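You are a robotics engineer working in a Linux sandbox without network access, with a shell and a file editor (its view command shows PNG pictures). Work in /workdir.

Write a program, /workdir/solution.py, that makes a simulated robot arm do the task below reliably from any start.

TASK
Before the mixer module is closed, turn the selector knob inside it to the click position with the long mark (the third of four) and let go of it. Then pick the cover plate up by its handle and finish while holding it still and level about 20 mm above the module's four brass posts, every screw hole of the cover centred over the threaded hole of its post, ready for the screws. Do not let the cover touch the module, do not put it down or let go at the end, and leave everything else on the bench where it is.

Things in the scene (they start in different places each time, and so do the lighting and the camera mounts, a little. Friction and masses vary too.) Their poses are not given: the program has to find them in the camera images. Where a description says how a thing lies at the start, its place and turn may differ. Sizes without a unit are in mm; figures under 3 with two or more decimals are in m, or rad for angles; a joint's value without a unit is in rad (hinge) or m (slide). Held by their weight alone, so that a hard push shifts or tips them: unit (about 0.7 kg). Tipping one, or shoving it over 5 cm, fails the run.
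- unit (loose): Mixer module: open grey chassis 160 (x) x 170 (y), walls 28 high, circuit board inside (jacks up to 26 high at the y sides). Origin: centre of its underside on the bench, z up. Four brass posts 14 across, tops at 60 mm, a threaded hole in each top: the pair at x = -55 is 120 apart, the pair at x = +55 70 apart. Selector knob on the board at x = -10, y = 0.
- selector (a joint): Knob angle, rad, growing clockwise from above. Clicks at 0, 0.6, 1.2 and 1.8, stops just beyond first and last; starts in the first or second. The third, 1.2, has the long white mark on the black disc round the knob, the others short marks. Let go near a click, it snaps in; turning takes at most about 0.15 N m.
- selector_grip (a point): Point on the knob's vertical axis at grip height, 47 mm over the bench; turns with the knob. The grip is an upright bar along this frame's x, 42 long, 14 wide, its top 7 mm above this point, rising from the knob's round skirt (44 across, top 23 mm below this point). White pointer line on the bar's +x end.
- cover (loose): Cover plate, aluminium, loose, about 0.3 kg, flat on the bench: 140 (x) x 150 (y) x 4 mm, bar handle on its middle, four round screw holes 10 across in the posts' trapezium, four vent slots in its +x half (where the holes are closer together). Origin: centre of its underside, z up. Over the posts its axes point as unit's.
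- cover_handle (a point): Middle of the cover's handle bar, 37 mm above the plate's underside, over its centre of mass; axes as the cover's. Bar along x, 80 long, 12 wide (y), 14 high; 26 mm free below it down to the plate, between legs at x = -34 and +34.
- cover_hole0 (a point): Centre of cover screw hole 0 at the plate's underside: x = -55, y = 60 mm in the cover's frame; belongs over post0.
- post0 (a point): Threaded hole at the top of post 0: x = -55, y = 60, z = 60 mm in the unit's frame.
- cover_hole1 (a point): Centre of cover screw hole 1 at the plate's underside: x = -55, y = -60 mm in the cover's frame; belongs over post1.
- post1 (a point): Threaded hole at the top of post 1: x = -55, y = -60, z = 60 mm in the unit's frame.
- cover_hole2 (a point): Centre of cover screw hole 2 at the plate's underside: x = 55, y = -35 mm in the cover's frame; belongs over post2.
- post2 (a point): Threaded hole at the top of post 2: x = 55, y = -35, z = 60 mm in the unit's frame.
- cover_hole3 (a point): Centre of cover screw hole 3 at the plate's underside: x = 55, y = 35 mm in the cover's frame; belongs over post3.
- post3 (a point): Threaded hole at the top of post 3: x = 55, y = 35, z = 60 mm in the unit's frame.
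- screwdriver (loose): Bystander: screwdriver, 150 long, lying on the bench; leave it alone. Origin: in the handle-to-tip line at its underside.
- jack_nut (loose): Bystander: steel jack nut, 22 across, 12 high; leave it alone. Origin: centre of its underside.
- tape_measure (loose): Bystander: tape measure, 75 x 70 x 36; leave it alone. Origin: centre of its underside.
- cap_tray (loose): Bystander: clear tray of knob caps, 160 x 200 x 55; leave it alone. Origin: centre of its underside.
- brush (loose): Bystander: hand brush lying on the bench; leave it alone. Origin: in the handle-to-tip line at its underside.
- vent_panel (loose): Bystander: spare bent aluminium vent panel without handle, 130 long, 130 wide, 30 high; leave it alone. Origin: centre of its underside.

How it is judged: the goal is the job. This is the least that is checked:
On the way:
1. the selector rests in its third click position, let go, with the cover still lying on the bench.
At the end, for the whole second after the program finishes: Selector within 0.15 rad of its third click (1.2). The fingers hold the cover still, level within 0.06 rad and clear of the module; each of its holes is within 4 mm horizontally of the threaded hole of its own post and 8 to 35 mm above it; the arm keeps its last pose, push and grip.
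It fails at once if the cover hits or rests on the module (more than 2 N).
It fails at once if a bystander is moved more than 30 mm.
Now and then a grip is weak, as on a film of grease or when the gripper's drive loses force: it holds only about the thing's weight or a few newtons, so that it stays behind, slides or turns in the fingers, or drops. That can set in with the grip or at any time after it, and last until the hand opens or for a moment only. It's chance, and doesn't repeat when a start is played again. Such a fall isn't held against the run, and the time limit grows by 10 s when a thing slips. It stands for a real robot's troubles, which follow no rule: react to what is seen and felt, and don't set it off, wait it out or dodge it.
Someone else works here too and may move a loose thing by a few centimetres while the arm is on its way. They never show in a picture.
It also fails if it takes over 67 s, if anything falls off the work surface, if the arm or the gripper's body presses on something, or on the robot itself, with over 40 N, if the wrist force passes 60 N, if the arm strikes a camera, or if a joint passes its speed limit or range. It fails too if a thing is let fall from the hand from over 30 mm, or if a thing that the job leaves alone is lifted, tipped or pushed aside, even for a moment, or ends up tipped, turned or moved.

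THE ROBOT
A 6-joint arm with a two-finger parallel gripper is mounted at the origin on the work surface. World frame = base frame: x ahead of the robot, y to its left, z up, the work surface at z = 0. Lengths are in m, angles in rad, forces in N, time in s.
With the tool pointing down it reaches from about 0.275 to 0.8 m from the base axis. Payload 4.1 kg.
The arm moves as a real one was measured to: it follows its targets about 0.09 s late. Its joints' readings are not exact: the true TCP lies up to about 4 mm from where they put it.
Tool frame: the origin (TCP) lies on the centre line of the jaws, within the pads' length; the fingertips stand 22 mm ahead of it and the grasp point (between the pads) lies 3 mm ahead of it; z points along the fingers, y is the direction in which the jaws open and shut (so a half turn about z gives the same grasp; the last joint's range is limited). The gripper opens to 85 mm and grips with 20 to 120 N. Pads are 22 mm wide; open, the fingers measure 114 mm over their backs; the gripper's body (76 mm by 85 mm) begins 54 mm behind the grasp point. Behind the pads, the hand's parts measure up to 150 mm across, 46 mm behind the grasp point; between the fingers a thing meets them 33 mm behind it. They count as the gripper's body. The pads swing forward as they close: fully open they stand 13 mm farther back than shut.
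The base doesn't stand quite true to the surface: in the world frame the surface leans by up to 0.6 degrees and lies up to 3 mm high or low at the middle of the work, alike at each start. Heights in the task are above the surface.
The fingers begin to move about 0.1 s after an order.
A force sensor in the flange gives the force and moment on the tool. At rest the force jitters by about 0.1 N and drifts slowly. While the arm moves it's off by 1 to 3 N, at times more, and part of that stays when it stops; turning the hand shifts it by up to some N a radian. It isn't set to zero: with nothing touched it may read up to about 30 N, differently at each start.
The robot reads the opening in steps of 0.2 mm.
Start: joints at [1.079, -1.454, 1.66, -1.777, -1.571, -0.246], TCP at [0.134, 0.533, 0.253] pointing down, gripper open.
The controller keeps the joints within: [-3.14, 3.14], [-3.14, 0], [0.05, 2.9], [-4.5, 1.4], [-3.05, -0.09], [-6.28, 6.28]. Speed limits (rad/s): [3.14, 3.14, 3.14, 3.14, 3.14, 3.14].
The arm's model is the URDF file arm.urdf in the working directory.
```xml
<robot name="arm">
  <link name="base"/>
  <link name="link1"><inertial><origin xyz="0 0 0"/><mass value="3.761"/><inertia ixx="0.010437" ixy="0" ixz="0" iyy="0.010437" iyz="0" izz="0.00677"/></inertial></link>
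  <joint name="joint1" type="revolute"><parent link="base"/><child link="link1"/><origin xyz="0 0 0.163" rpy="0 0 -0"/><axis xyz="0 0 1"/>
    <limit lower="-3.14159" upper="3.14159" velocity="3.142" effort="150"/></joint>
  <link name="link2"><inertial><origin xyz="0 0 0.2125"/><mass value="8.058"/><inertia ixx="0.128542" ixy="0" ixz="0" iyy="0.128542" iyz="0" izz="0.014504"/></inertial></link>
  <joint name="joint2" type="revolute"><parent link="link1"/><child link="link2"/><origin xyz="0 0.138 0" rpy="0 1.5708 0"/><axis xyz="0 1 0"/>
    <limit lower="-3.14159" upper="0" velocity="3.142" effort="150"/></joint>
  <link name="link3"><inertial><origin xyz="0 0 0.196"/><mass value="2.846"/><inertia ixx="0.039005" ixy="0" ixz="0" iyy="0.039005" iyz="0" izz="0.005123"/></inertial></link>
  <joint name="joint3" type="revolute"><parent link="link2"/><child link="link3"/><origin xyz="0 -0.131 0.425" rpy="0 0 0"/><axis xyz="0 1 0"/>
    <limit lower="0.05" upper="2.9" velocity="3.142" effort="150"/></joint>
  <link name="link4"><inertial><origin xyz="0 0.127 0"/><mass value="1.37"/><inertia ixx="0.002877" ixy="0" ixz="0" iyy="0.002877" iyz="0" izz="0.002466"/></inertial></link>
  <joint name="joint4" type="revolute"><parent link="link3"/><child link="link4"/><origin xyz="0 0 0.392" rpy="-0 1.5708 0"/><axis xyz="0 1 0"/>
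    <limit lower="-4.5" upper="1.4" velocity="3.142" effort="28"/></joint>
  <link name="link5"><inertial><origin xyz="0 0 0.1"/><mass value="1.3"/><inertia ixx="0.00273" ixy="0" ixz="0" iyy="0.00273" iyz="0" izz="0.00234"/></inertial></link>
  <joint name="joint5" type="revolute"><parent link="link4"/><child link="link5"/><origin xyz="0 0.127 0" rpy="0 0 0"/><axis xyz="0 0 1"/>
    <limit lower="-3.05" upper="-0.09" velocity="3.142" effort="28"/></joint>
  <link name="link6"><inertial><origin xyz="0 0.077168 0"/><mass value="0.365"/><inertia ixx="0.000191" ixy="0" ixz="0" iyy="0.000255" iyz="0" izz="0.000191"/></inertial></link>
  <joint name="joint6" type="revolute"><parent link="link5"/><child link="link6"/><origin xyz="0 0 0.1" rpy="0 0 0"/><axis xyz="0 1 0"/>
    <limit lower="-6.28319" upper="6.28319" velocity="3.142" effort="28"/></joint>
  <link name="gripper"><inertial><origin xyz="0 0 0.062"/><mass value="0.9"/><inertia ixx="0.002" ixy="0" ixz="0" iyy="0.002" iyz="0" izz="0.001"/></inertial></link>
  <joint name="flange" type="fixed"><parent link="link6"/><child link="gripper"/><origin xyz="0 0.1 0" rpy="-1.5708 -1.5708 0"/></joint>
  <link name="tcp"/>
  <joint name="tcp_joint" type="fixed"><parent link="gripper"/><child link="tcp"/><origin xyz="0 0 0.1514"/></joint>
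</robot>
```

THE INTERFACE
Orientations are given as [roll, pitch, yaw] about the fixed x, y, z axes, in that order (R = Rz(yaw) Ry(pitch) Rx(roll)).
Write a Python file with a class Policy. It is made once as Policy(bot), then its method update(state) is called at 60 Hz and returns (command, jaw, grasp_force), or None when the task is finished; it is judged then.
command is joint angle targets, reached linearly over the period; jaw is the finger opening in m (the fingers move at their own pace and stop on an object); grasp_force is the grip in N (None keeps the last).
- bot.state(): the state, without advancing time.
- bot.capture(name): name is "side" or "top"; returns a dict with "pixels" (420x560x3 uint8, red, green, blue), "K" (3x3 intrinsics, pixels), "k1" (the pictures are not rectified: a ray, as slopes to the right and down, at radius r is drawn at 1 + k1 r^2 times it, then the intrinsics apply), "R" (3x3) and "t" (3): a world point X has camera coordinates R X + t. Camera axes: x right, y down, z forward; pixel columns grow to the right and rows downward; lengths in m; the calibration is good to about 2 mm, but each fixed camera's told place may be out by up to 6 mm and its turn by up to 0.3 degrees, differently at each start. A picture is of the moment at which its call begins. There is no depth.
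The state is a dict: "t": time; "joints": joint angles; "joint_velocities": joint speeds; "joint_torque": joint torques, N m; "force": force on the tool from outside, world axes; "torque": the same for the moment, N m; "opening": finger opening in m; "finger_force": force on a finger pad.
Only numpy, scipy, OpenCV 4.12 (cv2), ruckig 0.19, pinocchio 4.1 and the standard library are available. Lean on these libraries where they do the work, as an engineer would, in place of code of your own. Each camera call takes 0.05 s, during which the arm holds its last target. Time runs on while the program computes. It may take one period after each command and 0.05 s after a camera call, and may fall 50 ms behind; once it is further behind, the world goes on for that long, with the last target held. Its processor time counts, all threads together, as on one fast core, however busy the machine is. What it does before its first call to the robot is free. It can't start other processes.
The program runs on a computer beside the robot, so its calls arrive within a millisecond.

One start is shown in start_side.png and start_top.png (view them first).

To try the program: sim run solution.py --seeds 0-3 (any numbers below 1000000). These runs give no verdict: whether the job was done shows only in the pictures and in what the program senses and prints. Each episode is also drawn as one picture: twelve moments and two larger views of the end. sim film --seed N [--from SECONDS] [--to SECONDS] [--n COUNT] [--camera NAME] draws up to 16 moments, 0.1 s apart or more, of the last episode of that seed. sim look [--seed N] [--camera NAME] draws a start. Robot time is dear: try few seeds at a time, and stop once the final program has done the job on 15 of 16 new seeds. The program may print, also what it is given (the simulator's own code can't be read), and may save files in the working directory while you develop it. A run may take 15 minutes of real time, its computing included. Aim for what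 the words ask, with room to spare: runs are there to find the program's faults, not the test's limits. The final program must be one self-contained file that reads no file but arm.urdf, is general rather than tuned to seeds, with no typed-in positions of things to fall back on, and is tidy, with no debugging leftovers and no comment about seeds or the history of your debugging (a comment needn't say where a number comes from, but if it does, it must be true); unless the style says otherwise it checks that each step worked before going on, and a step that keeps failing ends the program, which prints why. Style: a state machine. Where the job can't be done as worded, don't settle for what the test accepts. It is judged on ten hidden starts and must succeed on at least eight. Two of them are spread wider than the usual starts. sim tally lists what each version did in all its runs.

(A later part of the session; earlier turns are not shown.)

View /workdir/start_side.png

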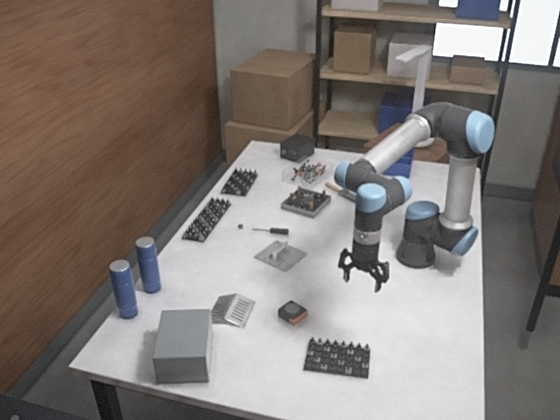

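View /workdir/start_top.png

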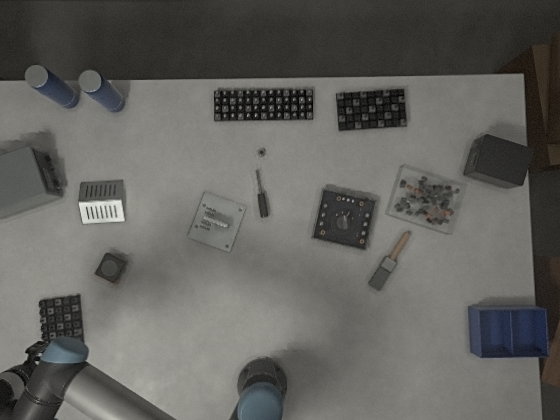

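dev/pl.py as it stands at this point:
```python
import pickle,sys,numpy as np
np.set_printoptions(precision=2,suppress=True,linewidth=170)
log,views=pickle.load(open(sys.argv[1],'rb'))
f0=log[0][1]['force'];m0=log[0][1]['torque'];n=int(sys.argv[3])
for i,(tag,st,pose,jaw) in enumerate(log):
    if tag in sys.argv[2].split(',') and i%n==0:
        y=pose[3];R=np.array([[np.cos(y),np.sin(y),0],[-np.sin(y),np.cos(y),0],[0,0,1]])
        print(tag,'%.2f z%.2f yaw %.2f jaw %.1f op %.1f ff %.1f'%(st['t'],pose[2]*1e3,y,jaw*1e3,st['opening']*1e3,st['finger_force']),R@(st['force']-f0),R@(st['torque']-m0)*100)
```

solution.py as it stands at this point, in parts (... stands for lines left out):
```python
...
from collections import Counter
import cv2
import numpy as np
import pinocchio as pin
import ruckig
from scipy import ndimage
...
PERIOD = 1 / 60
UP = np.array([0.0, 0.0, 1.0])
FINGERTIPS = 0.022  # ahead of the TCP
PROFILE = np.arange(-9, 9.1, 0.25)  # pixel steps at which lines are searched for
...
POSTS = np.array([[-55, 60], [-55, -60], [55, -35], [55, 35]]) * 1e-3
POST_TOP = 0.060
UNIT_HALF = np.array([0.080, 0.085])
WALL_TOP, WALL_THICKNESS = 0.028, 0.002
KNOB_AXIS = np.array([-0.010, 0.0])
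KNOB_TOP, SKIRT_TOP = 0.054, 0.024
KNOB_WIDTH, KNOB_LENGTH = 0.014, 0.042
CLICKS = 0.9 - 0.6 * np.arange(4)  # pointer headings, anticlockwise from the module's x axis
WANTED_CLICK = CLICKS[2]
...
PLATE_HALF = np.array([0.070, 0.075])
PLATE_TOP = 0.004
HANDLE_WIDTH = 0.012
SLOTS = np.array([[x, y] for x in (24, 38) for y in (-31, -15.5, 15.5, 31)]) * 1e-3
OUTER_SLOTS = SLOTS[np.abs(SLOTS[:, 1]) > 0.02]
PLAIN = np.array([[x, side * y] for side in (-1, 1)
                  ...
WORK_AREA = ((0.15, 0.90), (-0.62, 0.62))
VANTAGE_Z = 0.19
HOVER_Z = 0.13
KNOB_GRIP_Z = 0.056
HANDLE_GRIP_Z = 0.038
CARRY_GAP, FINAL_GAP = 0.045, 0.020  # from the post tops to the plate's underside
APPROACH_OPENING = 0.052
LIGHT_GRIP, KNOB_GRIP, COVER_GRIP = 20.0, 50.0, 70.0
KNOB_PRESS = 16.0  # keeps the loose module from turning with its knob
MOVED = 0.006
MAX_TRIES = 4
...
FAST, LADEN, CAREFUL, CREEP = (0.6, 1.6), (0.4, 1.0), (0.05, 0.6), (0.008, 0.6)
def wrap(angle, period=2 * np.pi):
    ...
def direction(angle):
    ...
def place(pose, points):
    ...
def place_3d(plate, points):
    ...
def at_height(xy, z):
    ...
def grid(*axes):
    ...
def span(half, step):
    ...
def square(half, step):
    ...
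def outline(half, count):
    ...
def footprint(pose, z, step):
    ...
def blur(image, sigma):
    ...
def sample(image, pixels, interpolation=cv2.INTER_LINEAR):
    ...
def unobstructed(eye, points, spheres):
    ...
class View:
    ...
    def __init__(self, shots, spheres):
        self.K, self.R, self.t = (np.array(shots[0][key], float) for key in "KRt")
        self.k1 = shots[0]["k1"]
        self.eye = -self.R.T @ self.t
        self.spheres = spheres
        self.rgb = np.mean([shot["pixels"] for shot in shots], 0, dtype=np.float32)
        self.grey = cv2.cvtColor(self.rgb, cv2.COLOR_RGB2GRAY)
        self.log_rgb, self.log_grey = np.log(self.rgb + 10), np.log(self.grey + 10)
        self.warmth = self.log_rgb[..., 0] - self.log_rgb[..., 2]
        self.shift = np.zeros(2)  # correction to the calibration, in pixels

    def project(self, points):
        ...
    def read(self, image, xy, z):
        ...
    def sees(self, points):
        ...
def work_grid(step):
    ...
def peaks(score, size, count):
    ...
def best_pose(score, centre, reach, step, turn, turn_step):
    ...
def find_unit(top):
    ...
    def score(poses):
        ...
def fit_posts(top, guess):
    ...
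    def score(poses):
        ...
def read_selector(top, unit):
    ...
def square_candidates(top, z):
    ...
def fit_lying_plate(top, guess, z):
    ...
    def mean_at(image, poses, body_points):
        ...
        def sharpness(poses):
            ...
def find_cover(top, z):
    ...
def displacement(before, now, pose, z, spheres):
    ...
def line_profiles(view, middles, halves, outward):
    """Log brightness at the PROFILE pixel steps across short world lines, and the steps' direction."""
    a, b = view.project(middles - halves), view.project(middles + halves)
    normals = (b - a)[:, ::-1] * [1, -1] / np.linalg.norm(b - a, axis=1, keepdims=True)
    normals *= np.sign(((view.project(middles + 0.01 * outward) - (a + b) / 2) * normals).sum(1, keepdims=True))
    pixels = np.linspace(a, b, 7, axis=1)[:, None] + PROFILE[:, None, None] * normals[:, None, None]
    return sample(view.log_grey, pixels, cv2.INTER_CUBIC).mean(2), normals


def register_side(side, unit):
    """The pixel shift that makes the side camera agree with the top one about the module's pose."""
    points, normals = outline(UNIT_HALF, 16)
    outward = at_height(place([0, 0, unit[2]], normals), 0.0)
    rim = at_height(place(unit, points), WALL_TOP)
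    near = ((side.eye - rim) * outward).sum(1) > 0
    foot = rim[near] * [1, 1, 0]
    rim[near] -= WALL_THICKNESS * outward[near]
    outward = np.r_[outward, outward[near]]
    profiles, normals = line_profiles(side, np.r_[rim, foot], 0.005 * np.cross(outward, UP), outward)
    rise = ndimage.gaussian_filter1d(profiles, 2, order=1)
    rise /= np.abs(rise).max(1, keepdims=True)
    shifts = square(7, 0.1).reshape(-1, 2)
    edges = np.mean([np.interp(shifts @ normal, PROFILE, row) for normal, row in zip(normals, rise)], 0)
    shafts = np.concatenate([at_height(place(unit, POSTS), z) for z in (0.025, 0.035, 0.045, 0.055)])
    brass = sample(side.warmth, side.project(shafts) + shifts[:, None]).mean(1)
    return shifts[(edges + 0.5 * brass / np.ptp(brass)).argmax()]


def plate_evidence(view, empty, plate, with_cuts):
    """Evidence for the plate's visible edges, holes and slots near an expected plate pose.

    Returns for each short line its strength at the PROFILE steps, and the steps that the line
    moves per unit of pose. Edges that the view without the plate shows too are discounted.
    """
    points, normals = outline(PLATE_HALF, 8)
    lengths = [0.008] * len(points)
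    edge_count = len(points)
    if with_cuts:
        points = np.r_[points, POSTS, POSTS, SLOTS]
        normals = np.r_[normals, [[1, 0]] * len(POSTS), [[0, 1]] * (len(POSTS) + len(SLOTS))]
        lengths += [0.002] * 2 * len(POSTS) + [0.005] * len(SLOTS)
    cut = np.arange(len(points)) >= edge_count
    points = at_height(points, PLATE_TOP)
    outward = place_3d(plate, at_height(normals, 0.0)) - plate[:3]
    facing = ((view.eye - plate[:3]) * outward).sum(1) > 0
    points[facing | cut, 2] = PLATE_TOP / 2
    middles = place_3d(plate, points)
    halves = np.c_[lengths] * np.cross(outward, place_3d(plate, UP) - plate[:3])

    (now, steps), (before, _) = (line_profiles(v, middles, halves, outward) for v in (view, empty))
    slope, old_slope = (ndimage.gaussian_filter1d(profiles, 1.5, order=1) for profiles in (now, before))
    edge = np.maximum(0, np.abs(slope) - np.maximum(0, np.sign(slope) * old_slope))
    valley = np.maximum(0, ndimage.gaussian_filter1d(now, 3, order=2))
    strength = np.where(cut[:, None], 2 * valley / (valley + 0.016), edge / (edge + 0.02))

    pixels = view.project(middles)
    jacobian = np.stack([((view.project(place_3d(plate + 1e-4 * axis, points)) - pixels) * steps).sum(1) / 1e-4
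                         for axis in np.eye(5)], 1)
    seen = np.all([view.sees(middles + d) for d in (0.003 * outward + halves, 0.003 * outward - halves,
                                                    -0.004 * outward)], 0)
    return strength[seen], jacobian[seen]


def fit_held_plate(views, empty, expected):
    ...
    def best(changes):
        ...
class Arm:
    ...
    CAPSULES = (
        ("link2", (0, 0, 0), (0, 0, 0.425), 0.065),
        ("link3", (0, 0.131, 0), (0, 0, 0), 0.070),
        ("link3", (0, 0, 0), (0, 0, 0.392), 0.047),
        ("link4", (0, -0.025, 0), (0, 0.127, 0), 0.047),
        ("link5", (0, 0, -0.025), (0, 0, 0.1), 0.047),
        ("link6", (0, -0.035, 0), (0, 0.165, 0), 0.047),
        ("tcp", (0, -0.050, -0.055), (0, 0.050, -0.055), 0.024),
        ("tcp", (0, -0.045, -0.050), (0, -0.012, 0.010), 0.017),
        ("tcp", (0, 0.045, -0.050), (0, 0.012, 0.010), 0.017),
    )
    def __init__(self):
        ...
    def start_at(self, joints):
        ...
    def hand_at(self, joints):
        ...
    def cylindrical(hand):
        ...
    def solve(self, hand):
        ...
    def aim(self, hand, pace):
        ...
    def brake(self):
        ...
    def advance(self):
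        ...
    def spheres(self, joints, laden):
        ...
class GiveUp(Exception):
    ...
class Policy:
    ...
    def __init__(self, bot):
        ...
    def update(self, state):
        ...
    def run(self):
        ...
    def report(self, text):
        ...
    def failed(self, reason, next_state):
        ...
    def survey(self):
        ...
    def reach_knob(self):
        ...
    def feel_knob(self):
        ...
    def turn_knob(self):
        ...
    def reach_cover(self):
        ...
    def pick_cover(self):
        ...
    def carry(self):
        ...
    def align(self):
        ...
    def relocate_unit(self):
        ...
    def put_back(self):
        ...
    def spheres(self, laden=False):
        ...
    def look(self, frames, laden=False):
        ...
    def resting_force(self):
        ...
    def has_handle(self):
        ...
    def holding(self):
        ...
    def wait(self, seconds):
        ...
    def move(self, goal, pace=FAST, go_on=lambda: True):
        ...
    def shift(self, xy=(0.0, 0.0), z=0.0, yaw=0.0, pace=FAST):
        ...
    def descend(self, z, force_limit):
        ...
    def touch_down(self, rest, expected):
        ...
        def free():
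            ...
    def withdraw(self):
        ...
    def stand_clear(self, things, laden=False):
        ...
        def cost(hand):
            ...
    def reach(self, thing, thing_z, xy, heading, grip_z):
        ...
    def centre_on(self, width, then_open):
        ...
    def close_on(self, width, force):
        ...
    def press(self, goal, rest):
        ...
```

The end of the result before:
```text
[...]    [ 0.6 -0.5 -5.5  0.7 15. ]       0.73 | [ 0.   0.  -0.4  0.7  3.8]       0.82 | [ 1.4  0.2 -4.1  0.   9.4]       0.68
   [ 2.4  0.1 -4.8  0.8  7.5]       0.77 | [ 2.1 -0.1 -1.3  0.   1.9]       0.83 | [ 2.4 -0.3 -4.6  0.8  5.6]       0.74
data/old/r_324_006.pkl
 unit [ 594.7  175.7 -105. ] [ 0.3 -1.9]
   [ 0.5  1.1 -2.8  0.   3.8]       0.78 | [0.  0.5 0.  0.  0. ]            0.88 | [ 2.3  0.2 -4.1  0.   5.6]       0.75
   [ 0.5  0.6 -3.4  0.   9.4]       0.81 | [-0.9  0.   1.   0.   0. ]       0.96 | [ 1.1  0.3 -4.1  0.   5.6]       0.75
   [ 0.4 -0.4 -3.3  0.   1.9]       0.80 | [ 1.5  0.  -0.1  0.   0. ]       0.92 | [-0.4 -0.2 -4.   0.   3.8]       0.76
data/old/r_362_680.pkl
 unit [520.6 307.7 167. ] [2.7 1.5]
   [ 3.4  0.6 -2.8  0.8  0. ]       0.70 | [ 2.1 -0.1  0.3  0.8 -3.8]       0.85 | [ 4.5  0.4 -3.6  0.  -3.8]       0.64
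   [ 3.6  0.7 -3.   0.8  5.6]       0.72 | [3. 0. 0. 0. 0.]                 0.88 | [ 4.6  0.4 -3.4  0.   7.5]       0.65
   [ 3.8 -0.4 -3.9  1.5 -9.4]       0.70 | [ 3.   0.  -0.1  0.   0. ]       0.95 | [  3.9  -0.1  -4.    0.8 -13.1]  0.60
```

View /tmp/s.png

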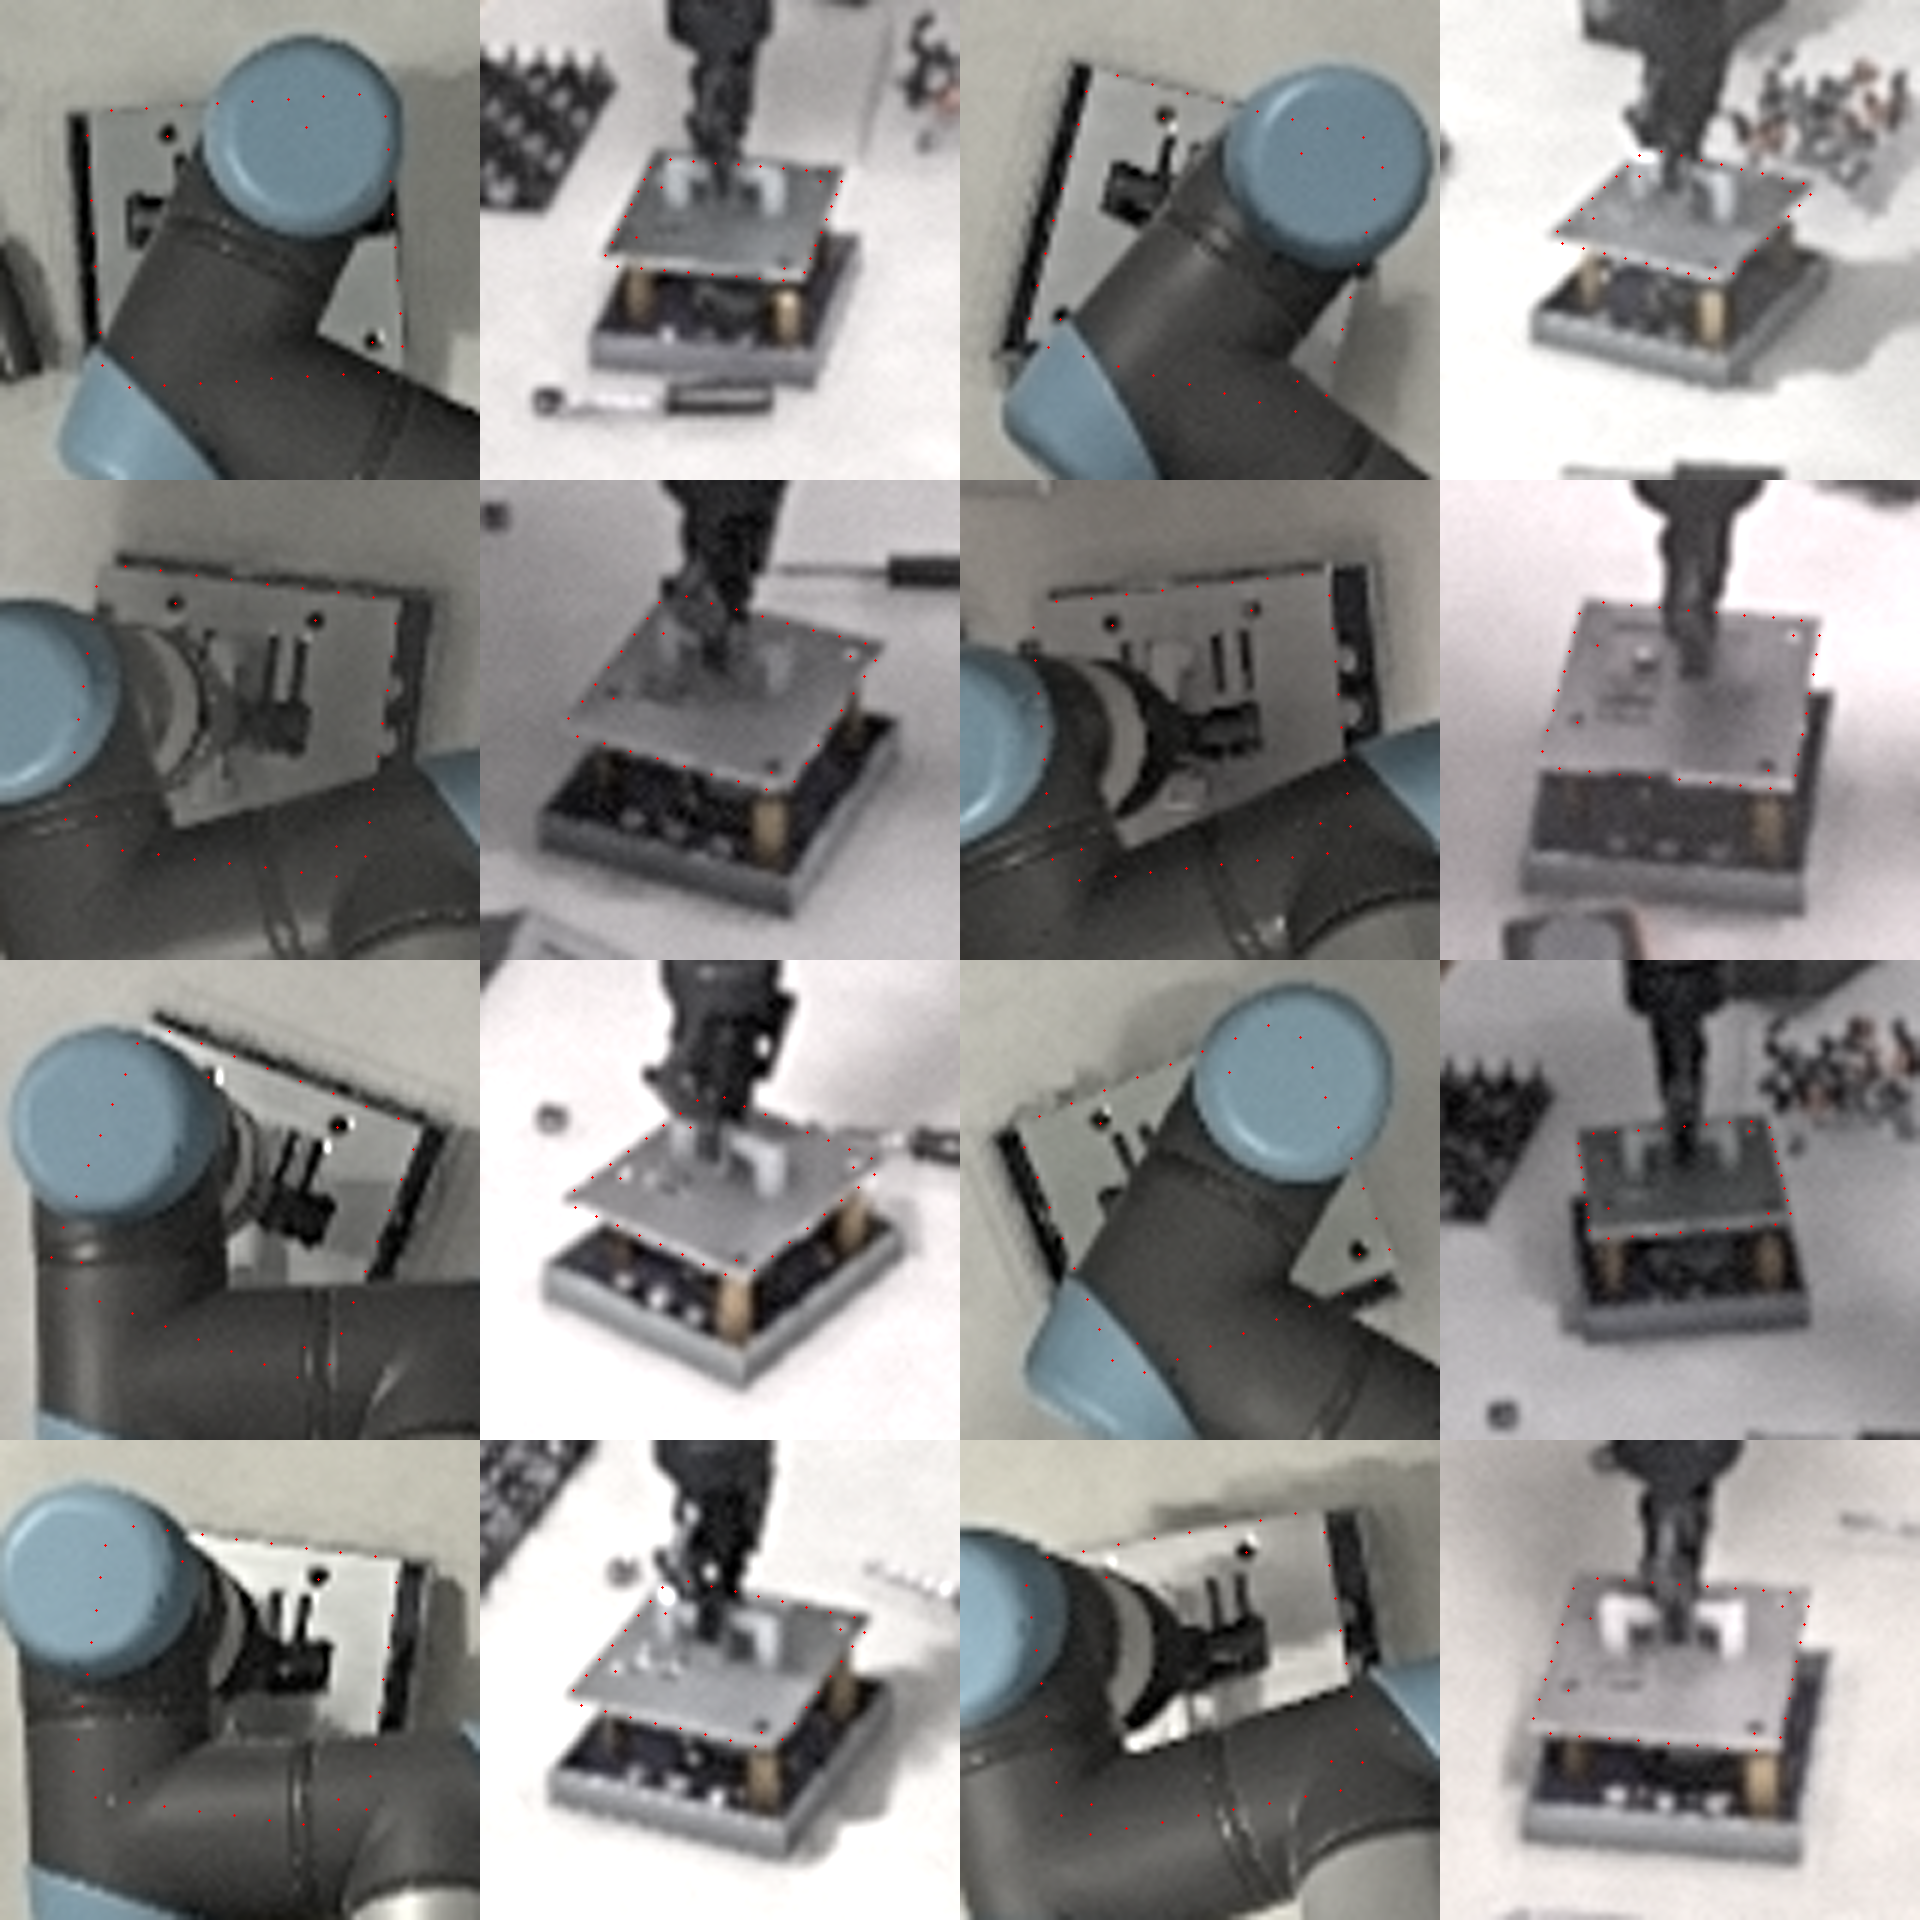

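```bash
cd /workdir; python3 dev/pl.py data/r_816_075.pkl pick_cover,carry,put_back 8 | awk '$2>22 && $2<32'
python3 - <<'E'
s=open('solution.py').read()
def rep(a,b):
    global s
    assert s.count(a)==1,a
    s=s.replace(a,b)
rep("sample(view.log_grey, pixels, cv2.INTER_CUBIC)","sample(view.light, pixels, cv2.INTER_CUBIC)")
rep('"""Log brightness at the','"""Linear brightness at the')
rep("        self.warmth =","        self.light = (self.grey + 10) ** 2.2\n        self.warmth =")
rep("""    slope, old_slope = (ndimage.gaussian_filter1d(profiles, 1.5, order=1) for profiles in (now, before))
""","""    slope, old_slope = relative_derivative(now, 1.5, 1), relative_derivative(before, 1.5, 1)
""")
rep("ndimage.gaussian_filter1d(now, 3, order=2)","relative_derivative(now, 3, 2)")
rep("def register_side",'''def relative_derivative(profiles, sigma, order):
    return ndimage.gaussian_filter1d(profiles, sigma, order=order) / ndimage.gaussian_filter1d(profiles, 12)


def register_side''')
rep("    points[facing | cut, 2] = PLATE_TOP / 2\n","    points[facing, 2] = 0.0\n    points[cut, 2] = PLATE_TOP / 2\n")
rep("""    strength = np.where(cut[:, None], 2 * valley / (valley + 0.016), edge / (edge + 0.02))
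""","""    strength = np.where(cut[:, None], valley / (valley + 0.035), edge / (edge + 0.044)) * np.c_[weights]
""")
rep("    edge_count = len(points)\n","    weights = [0.5 if with_cuts else 1.0] * len(points)\n    edge_count = len(points)\n")
rep("[0.005] * len(SLOTS)\n","[0.005] * len(SLOTS)\n        weights += [5.0] * 2 * len(POSTS) + [2.0] * len(SLOTS)\n")
open('solution.py','w').write(s)
E
K=1 python3 dev/t2.py data/r_* data/old/*
```

```text
pick_cover 22.10 z27.01 yaw 0.05 jaw 26.0 op 25.9 ff 0.0 [0.75 6.24 0.76] [17.88 -4.21 -2.85]
pick_cover 22.23 z25.94 yaw 0.05 jaw 26.0 op 25.9 ff 0.0 [1.07 6.41 0.32] [18.11 -5.26 -2.73]
pick_cover 22.37 z24.87 yaw 0.05 jaw 26.0 op 25.9 ff 0.0 [1.81 6.53 0.29] [16.4  -6.76 -2.11]
pick_cover 22.50 z24.00 yaw 0.05 jaw 26.0 op 25.9 ff 5.9 [-1.12  8.61 12.3 ] [97.26 53.65  0.02]
pick_cover 22.63 z27.00 yaw 0.05 jaw 26.0 op 25.9 ff 1.0 [1.73 5.39 2.3 ] [  2.38 -33.3   -4.19]
pick_cover 22.77 z36.06 yaw 0.05 jaw 26.0 op 25.9 ff 0.0 [-0.17  6.46  0.84] [18.53 -5.94 -2.96]
pick_cover 22.90 z36.92 yaw 0.05 jaw 0.0 op 25.9 ff 0.0 [1.14 5.93 0.14] [19.16 -7.3  -3.51]
pick_cover 23.03 z36.92 yaw 0.05 jaw 0.0 op 15.1 ff 0.2 [1.12 4.11 0.43] [-15.32  -4.31  -2.14]
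pick_cover 23.17 z36.92 yaw 0.05 jaw 0.0 op 10.8 ff 70.6 [1.   6.   2.59] [ 19.13 -10.61  -3.15]
pick_cover 23.30 z40.25 yaw 0.05 jaw 0.0 op 10.8 ff 69.7 [ 0.72  6.48 -4.12] [22.7  -7.27 -3.34]
pick_cover 23.43 z46.92 yaw 0.05 jaw 0.0 op 10.8 ff 69.2 [ 0.9   6.37 -3.84] [16.84 -3.67 -2.67]
pick_cover 23.57 z53.45 yaw 0.05 jaw 0.0 op 11.0 ff 61.0 [ 1.01  5.77 -4.6 ] [16.97 -2.81 -3.01]
pick_cover 23.70 z54.92 yaw 0.05 jaw 0.0 op 11.0 ff 56.4 [ 0.64  6.18 -3.18] [17.02 -4.09 -4.43]
pick_cover 23.83 z54.92 yaw 0.05 jaw 0.0 op 11.0 ff 55.0 [ 0.62  5.9  -3.49] [16.9  -3.03 -1.92]
pick_cover 23.97 z54.92 yaw 0.05 jaw 0.0 op 11.0 ff 52.7 [ 0.71  6.34 -3.69] [19.77 -3.53 -2.19]
carry 24.10 z59.41 yaw 0.05 jaw 0.0 op 11.0 ff 48.8 [ 1.25  6.11 -4.52] [17.91 -5.27 -2.03]
carry 24.23 z80.52 yaw 0.05 jaw 0.0 op 10.4 ff 74.5 [ 1.04  6.51 -5.93] [16.7  -2.83 -1.78]
carry 24.37 z114.58 yaw 0.05 jaw 0.0 op 10.4 ff 74.5 [ 1.07  6.09 -4.53] [19.06 -3.2  -2.79]
carry 24.50 z139.85 yaw 0.05 jaw 0.0 op 10.4 ff 74.5 [ 1.89  6.78 -3.17] [18.96 -5.12 -3.84]
carry 24.63 z147.69 yaw 0.05 jaw 0.0 op 10.4 ff 74.5 [ 0.28  6.4  -2.98] [19.12 -4.87 -1.44]
carry 24.77 z147.75 yaw 0.05 jaw 0.0 op 10.4 ff 74.5 [ 0.94  5.61 -3.5 ] [10.98  1.37 -1.97]
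carry 24.90 z147.75 yaw 0.05 jaw 0.0 op 10.4 ff 74.5 [-0.5   3.98 -3.97] [-5.63 13.01 -2.27]
carry 25.03 z147.75 yaw 0.06 jaw 0.0 op 10.4 ff 74.5 [ 0.02  1.65 -5.54] [-10.4   10.22  -5.04]
carry 25.17 z147.75 yaw 0.06 jaw 0.0 op 10.4 ff 74.5 [-0.65  4.75 -3.28] [-6.4  -1.01 -1.5 ]
carry 25.30 z147.75 yaw 0.07 jaw 0.0 op 10.4 ff 74.5 [ 1.89  7.27 -4.97] [ 11.26 -10.99  -2.48]
carry 25.43 z147.75 yaw 0.07 jaw 0.0 op 10.4 ff 74.5 [ 1.94  5.49 -5.17] [ 12.84 -14.03  -1.46]
carry 25.57 z147.75 yaw 0.08 jaw 0.0 op 10.4 ff 74.5 [ 2.48  2.83 -3.98] [ 14.09 -12.55  -2.79]
carry 25.70 z147.75 yaw 0.09 jaw 0.0 op 10.4 ff 74.5 [ 1.59  4.35 -3.62] [ 15.31 -12.41  -1.58]
carry 25.83 z147.75 yaw 0.09 jaw 0.0 op 10.4 ff 74.5 [ 1.83  3.98 -5.31] [ 16.29 -14.53  -1.95]
carry 25.97 z147.75 yaw 0.10 jaw 0.0 op 10.4 ff 74.5 [ 2.52  4.2  -2.96] [ 18.2  -14.45  -3.15]
carry 26.10 z147.75 yaw 0.10 jaw 0.0 op 10.4 ff 74.5 [ 1.14  5.07 -2.48] [ 19.75 -13.81  -3.09]
carry 26.23 z147.75 yaw 0.11 jaw 0.0 op 10.4 ff 74.5 [ 0.58  6.54 -3.44] [ 18.55 -13.82  -2.56]
carry 26.37 z147.75 yaw 0.11 jaw 0.0 op 10.4 ff 74.5 [-0.87  8.42 -4.91] [34.95 -6.34 -1.68]
carry 26.50 z147.75 yaw 0.12 jaw 0.0 op 10.4 ff 74.6 [-1.59  7.46 -2.74] [41.95  5.96 -3.48]
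carry 26.63 z147.75 yaw 0.12 jaw 0.0 op 10.4 ff 74.6 [ 0.8   7.28 -3.76] [42.64  9.51 -3.44]
put_back 27.23 z146.04 yaw 0.12 jaw 0.0 op 10.4 ff 74.6 [ 1.    5.99 -2.92] [16.87 -3.37 -2.55]
put_back 27.37 z143.00 yaw 0.12 jaw 0.0 op 10.4 ff 74.6 [ 1.26  6.6  -3.83] [18.55 -4.73 -2.55]
put_back 27.50 z143.00 yaw 0.12 jaw 0.0 op 10.4 ff 74.6 [ 0.61  6.52 -3.12] [31.1   5.39 -2.95]
put_back 27.63 z143.00 yaw 0.12 jaw 0.0 op 10.4 ff 74.6 [-1.16  6.39 -3.61] [43.47 10.54 -4.25]
put_back 27.77 z143.00 yaw 0.11 jaw 0.0 op 10.4 ff 74.6 [-0.91  7.44 -2.78] [43.45  6.99 -3.72]
put_back 27.90 z143.00 yaw 0.11 jaw 0.0 op 10.4 ff 74.6 [ 0.34  7.58 -1.84] [34.15 -5.92 -3.55]
put_back 28.03 z143.00 yaw 0.10 jaw 0.0 op 10.4 ff 74.6 [ 0.92  5.91 -4.81] [ 21.91 -13.78  -3.28]
put_back 28.17 z143.00 yaw 0.10 jaw 0.0 op 10.4 ff 74.6 [ 0.48  7.88 -5.04] [ 21.35 -13.59  -3.12]
put_back 28.30 z143.00 yaw 0.09 jaw 0.0 op 10.4 ff 74.6 [ 0.44  4.41 -2.24] [ 20.18 -11.73  -3.02]
put_back 28.43 z143.00 yaw 0.08 jaw 0.0 op 10.4 ff 74.6 [ 3.28  8.52 -2.21] [ 18.3  -12.84  -2.8 ]
put_back 28.57 z143.00 yaw 0.08 jaw 0.0 op 10.4 ff 74.6 [ 1.49  7.47 -3.56] [ 17.17 -12.05  -2.65]
put_back 28.70 z143.00 yaw 0.07 jaw 0.0 op 10.4 ff 74.6 [ 0.23  5.59 -2.48] [ 18.99 -13.64  -0.83]
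put_back 28.83 z143.00 yaw 0.07 jaw 0.0 op 10.4 ff 74.6 [ 1.22  6.96 -3.59] [ 16.58 -13.33  -3.73]
put_back 28.97 z143.00 yaw 0.06 jaw 0.0 op 10.4 ff 74.6 [-0.07  6.61 -3.27] [ 15.79 -14.99  -3.74]
put_back 29.10 z143.00 yaw 0.06 jaw 0.0 op 10.4 ff 74.6 [ 1.14  5.43 -2.82] [-3.99  1.34 -1.07]
put_back 29.23 z143.00 yaw 0.05 jaw 0.0 op 10.4 ff 74.6 [-1.02  4.37 -3.76] [-9.58  6.88 -3.18]
put_back 29.37 z143.00 yaw 0.05 jaw 0.0 op 10.4 ff 74.6 [ 0.34  4.59 -3.85] [-4.64  9.98 -1.2 ]
put_back 29.50 z142.41 yaw 0.05 jaw 0.0 op 10.4 ff 74.6 [ 0.64  6.16 -3.63] [14.41  0.67 -2.6 ]
put_back 29.63 z130.18 yaw 0.05 jaw 0.0 op 10.4 ff 74.6 [ 1.11  6.85 -1.8 ] [16.68 -3.12 -2.97]
put_back 29.77 z103.18 yaw 0.05 jaw 0.0 op 10.4 ff 74.6 [ 1.44  4.6  -1.08] [19.28 -3.59 -2.8 ]
put_back 29.90 z81.80 yaw 0.05 jaw 0.0 op 10.4 ff 74.6 [ 1.23  6.05 -3.08] [18.15 -3.11 -2.62]
put_back 30.03 z76.92 yaw 0.05 jaw 0.0 op 10.4 ff 74.6 [ 0.56  5.62 -4.07] [18.08 -1.48 -3.29]
put_back 30.17 z74.41 yaw 0.05 jaw 0.0 op 10.4 ff 74.6 [ 0.65  6.07 -2.46] [16.33 -3.44 -2.89]
put_back 30.30 z67.75 yaw 0.05 jaw 0.0 op 10.4 ff 74.6 [ 0.71  6.71 -3.06] [18.31 -2.58 -2.15]
put_back 30.43 z61.08 yaw 0.05 jaw 0.0 op 10.4 ff 74.6 [ 1.33  6.09 -3.78] [17.86 -3.94 -2.87]
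put_back 30.57 z54.42 yaw 0.05 jaw 0.0 op 10.4 ff 74.6 [ 1.11  5.86 -2.65] [18.57 -4.8  -4.51]
put_back 30.70 z47.75 yaw 0.05 jaw 0.0 op 10.4 ff 75.7 [-1.08  6.86  4.3 ] [ 42.13 -14.8   -1.08]
put_back 30.83 z43.59 yaw 0.05 jaw 0.0 op 10.4 ff 76.9 [-3.29  6.84 14.08] [ 30.98 -29.85  -1.46]
put_back 30.97 z43.58 yaw 0.05 jaw 36.0 op 10.4 ff 77.0 [-2.42  6.58 12.9 ] [ 37.71 -32.85  -1.52]
put_back 31.10 z43.58 yaw 0.05 jaw 36.0 op 28.8 ff 0.0 [1.09 6.1  0.2 ] [15.84 -4.7  -3.21]
put_back 31.23 z43.59 yaw 0.05 jaw 36.0 op 35.9 ff 0.0 [0.84 6.04 0.11] [16.69 -5.36 -2.11]
put_back 31.37 z50.32 yaw 0.05 jaw 36.0 op 35.9 ff 0.0 [ 0.5   5.94 -1.03] [16.15 -6.28 -2.37]
put_back 31.50 z79.79 yaw 0.05 jaw 36.0 op 35.9 ff 0.0 [ 0.69  6.63 -1.71] [16.77 -7.36 -2.54]
put_back 31.63 z114.58 yaw 0.05 jaw 36.0 op 35.9 ff 0.0 [-0.5   6.11  1.67] [17.12 -6.1  -3.7 ]
put_back 31.77 z129.40 yaw 0.05 jaw 36.0 op 35.9 ff 0.0 [0.08 6.27 1.7 ] [16.85 -4.57 -3.66]
data/r_149_798.pkl
 unit [ 600.2 -150.2   47. ] [-1.   1.2]
   [ 2.1  0.   0.   0.  -5.6]       0.65 | [ 1.5 -0.   0.   0.   0. ]       0.35 | [ 1.7  0.1  0.1  0.  -7.5]       0.71
   [  2.5   0.1   0.3   0.  -16.9]  0.64 | [-2.   0.1 -1.4  0.   1.9]       0.31 | [  2.5   0.1   0.3   0.  -16.9]  0.72
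   [  2.3   0.1   0.6   0.8 -13.1]  0.62 | [-2.   0.  -1.4  0.   1.9]       0.30 | [  2.2  -0.    0.5   0.8 -13.1]  0.69
data/r_192_638.pkl
 unit [ 543.8 -263.1 -227. ] [-1.9  0.8]
   [ 1.8 -0.7 -1.9  0.  -5.6]       0.68 | [ 1.3 -0.6  1.1  0.  -1.9]       0.71 | [ 1.   0.1 -1.3  0.  -1.9]       0.67
   [-0.6  0.   0.   0.8 11.2]       0.66 | [-1.2 -0.1 -1.   0.8  3.8]       0.66 | [1.2 0.1 0.  0.  1.9]            0.68
   [ 1.6 -0.7 -0.6  0.   5.6]       0.66 | [ 0.7 -0.7  0.4  0.  -1.9]       0.62 | [ 1.2  0.1 -0.1  0.   5.6]       0.68
data/r_348_910.pkl
 unit [ 485.3  274.8 -111. ] [-1.1 -0.7]
   [-0.7  1.4  0.   0.8 -1.9]       0.77 | [-1.5  0.6  2.3  0.8 -3.8]       0.88 | [ 0.6  0.1 -1.1  0.  -1.9]       0.71
   [-0.7  0.9 -0.4  0.   0. ]       0.78 | [-1.5  0.2  2.3  0.   1.9]       0.89 | [ 0.6  0.1 -1.1  0.  -1.9]       0.72
   [ 0.   0.9 -0.3  0.   3.8]       0.78 | [-0.9  0.2  2.3  0.   3.8]       0.89 | [ 0.6  0.1 -1.1  0.  -1.9]       0.73
data/r_816_075.pkl
 unit [415.1 331.7 119. ] [-1.1  0.7]
   [  1.6   0.9  -7.1   0.8 108.7]  0.65 | [ 0.4 -1.1 -3.5  0.   3.8]       0.60 | [  3.2   0.2  -8.    0.  106.9]  0.71
 unit [415.2 331.9 121. ] [-1.1  0.7]
   [ 9.   0.5 -1.9  0.8 -1.9]       0.65 | [ 6.   0.   0.   0.  -1.9]       0.47 | [ 8.6  0.1 -2.1  0.   0. ]       0.73
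   [ 8.3  0.7 -0.4  0.  -7.5]       0.62 | [ 7.4  0.2  1.6  0.  -3.8]       0.58 | [ 8.5  0.1 -0.9  0.  -7.5]       0.64
   [ 8.5  0.5 -1.8 -0.8  0. ]       0.63 | [6.8 0.  0.  0.  0. ]            0.59 | [ 8.9  0.4 -1.9  0.  -3.8]       0.66
data/old/r_027_242.pkl
 unit [ 548.5  162.5 -350. ] [-1.8  0.8]
   [ -2.9   0.   -0.9   0.7 -18.8]  0.74 | [-2.3 -0.   0.1  0.   1.9]       0.76 | [ -3.4  -0.1  -0.9   0.  -11.2]  0.73
   [-2.2  0.5 -0.5  0.   5.6]       0.72 | [-2.3  0.4  0.3  0.   1.9]       0.76 | [-1.4  0.  -1.3  0.   1.9]       0.70
   [-1.6 -0.1 -1.  -0.8 22.5]       0.72 | [-1.5  0.   0.1  0.  -1.9]       0.73 | [-1.  -0.1 -1.  -0.8 22.5]       0.71
data/old/r_097_659.pkl
 unit [ 603.4 -209.9  360. ] [ 0.4 -0.5]
   [ 1.6 -0.4 -2.6  0.7 -1.9]       0.77 | [0. 0. 0. 0. 0.]                 0.84 | [ 2.  -0.  -2.4  0.   0. ]       0.74
   [ 0.1 -0.5 -1.5  0.   0. ]       0.79 | [-0.  -0.6  0.   0.   0. ]       0.97 | [ 0.9 -0.  -1.3  0.   1.9]       0.70
   [ 2.5  0.1 -1.5  0.   3.8]       0.75 | [2.7 0.  0.  0.  0. ]            0.73 | [ 2.4 -0.  -1.3  0.   0. ]       0.76
data/old/r_324_006.pkl
 unit [ 594.7  175.7 -105. ] [ 0.3 -1.7]
   [ 0.9  0.9 -0.4  0.   9.4]       0.76 | [-0.1  0.5  1.4  0.  -1.9]       0.81 | [ 1.8  0.1 -1.1  0.   3.8]       0.73
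   [-0.   0.7 -0.4  0.   5.6]       0.77 | [-1.   0.4  1.3  0.  -1.9]       0.83 | [ 0.7  0.1 -1.1  0.  -1.9]       0.75
   [ 0.6 -0.2 -0.9  0.   1.9]       0.77 | [ 0.7 -0.   0.   0.   0. ]       0.82 | [-0.6 -0.1 -1.   0.   1.9]       0.75
data/old/r_362_680.pkl
 unit [520.6 307.7 167. ] [2.8 1.5]
   [ 3.7  0.4 -1.5  0.   0. ]       0.66 | [ 2.  -0.2  1.1  0.  -1.9]       0.75 | [ 4.6  0.1 -2.   0.   0. ]       0.63
   [ 4.1  0.5 -1.8  0.   3.8]       0.68 | [3. 0. 0. 0. 0.]                 0.78 | [ 4.7  0.1 -2.   0.   0. ]       0.64
   [  3.5  -0.5  -1.9   1.5 -13.1]  0.66 | [3. 0. 0. 0. 0.]                 0.83 | [  3.6  -0.   -2.1   0.8 -11.2]  0.59
```

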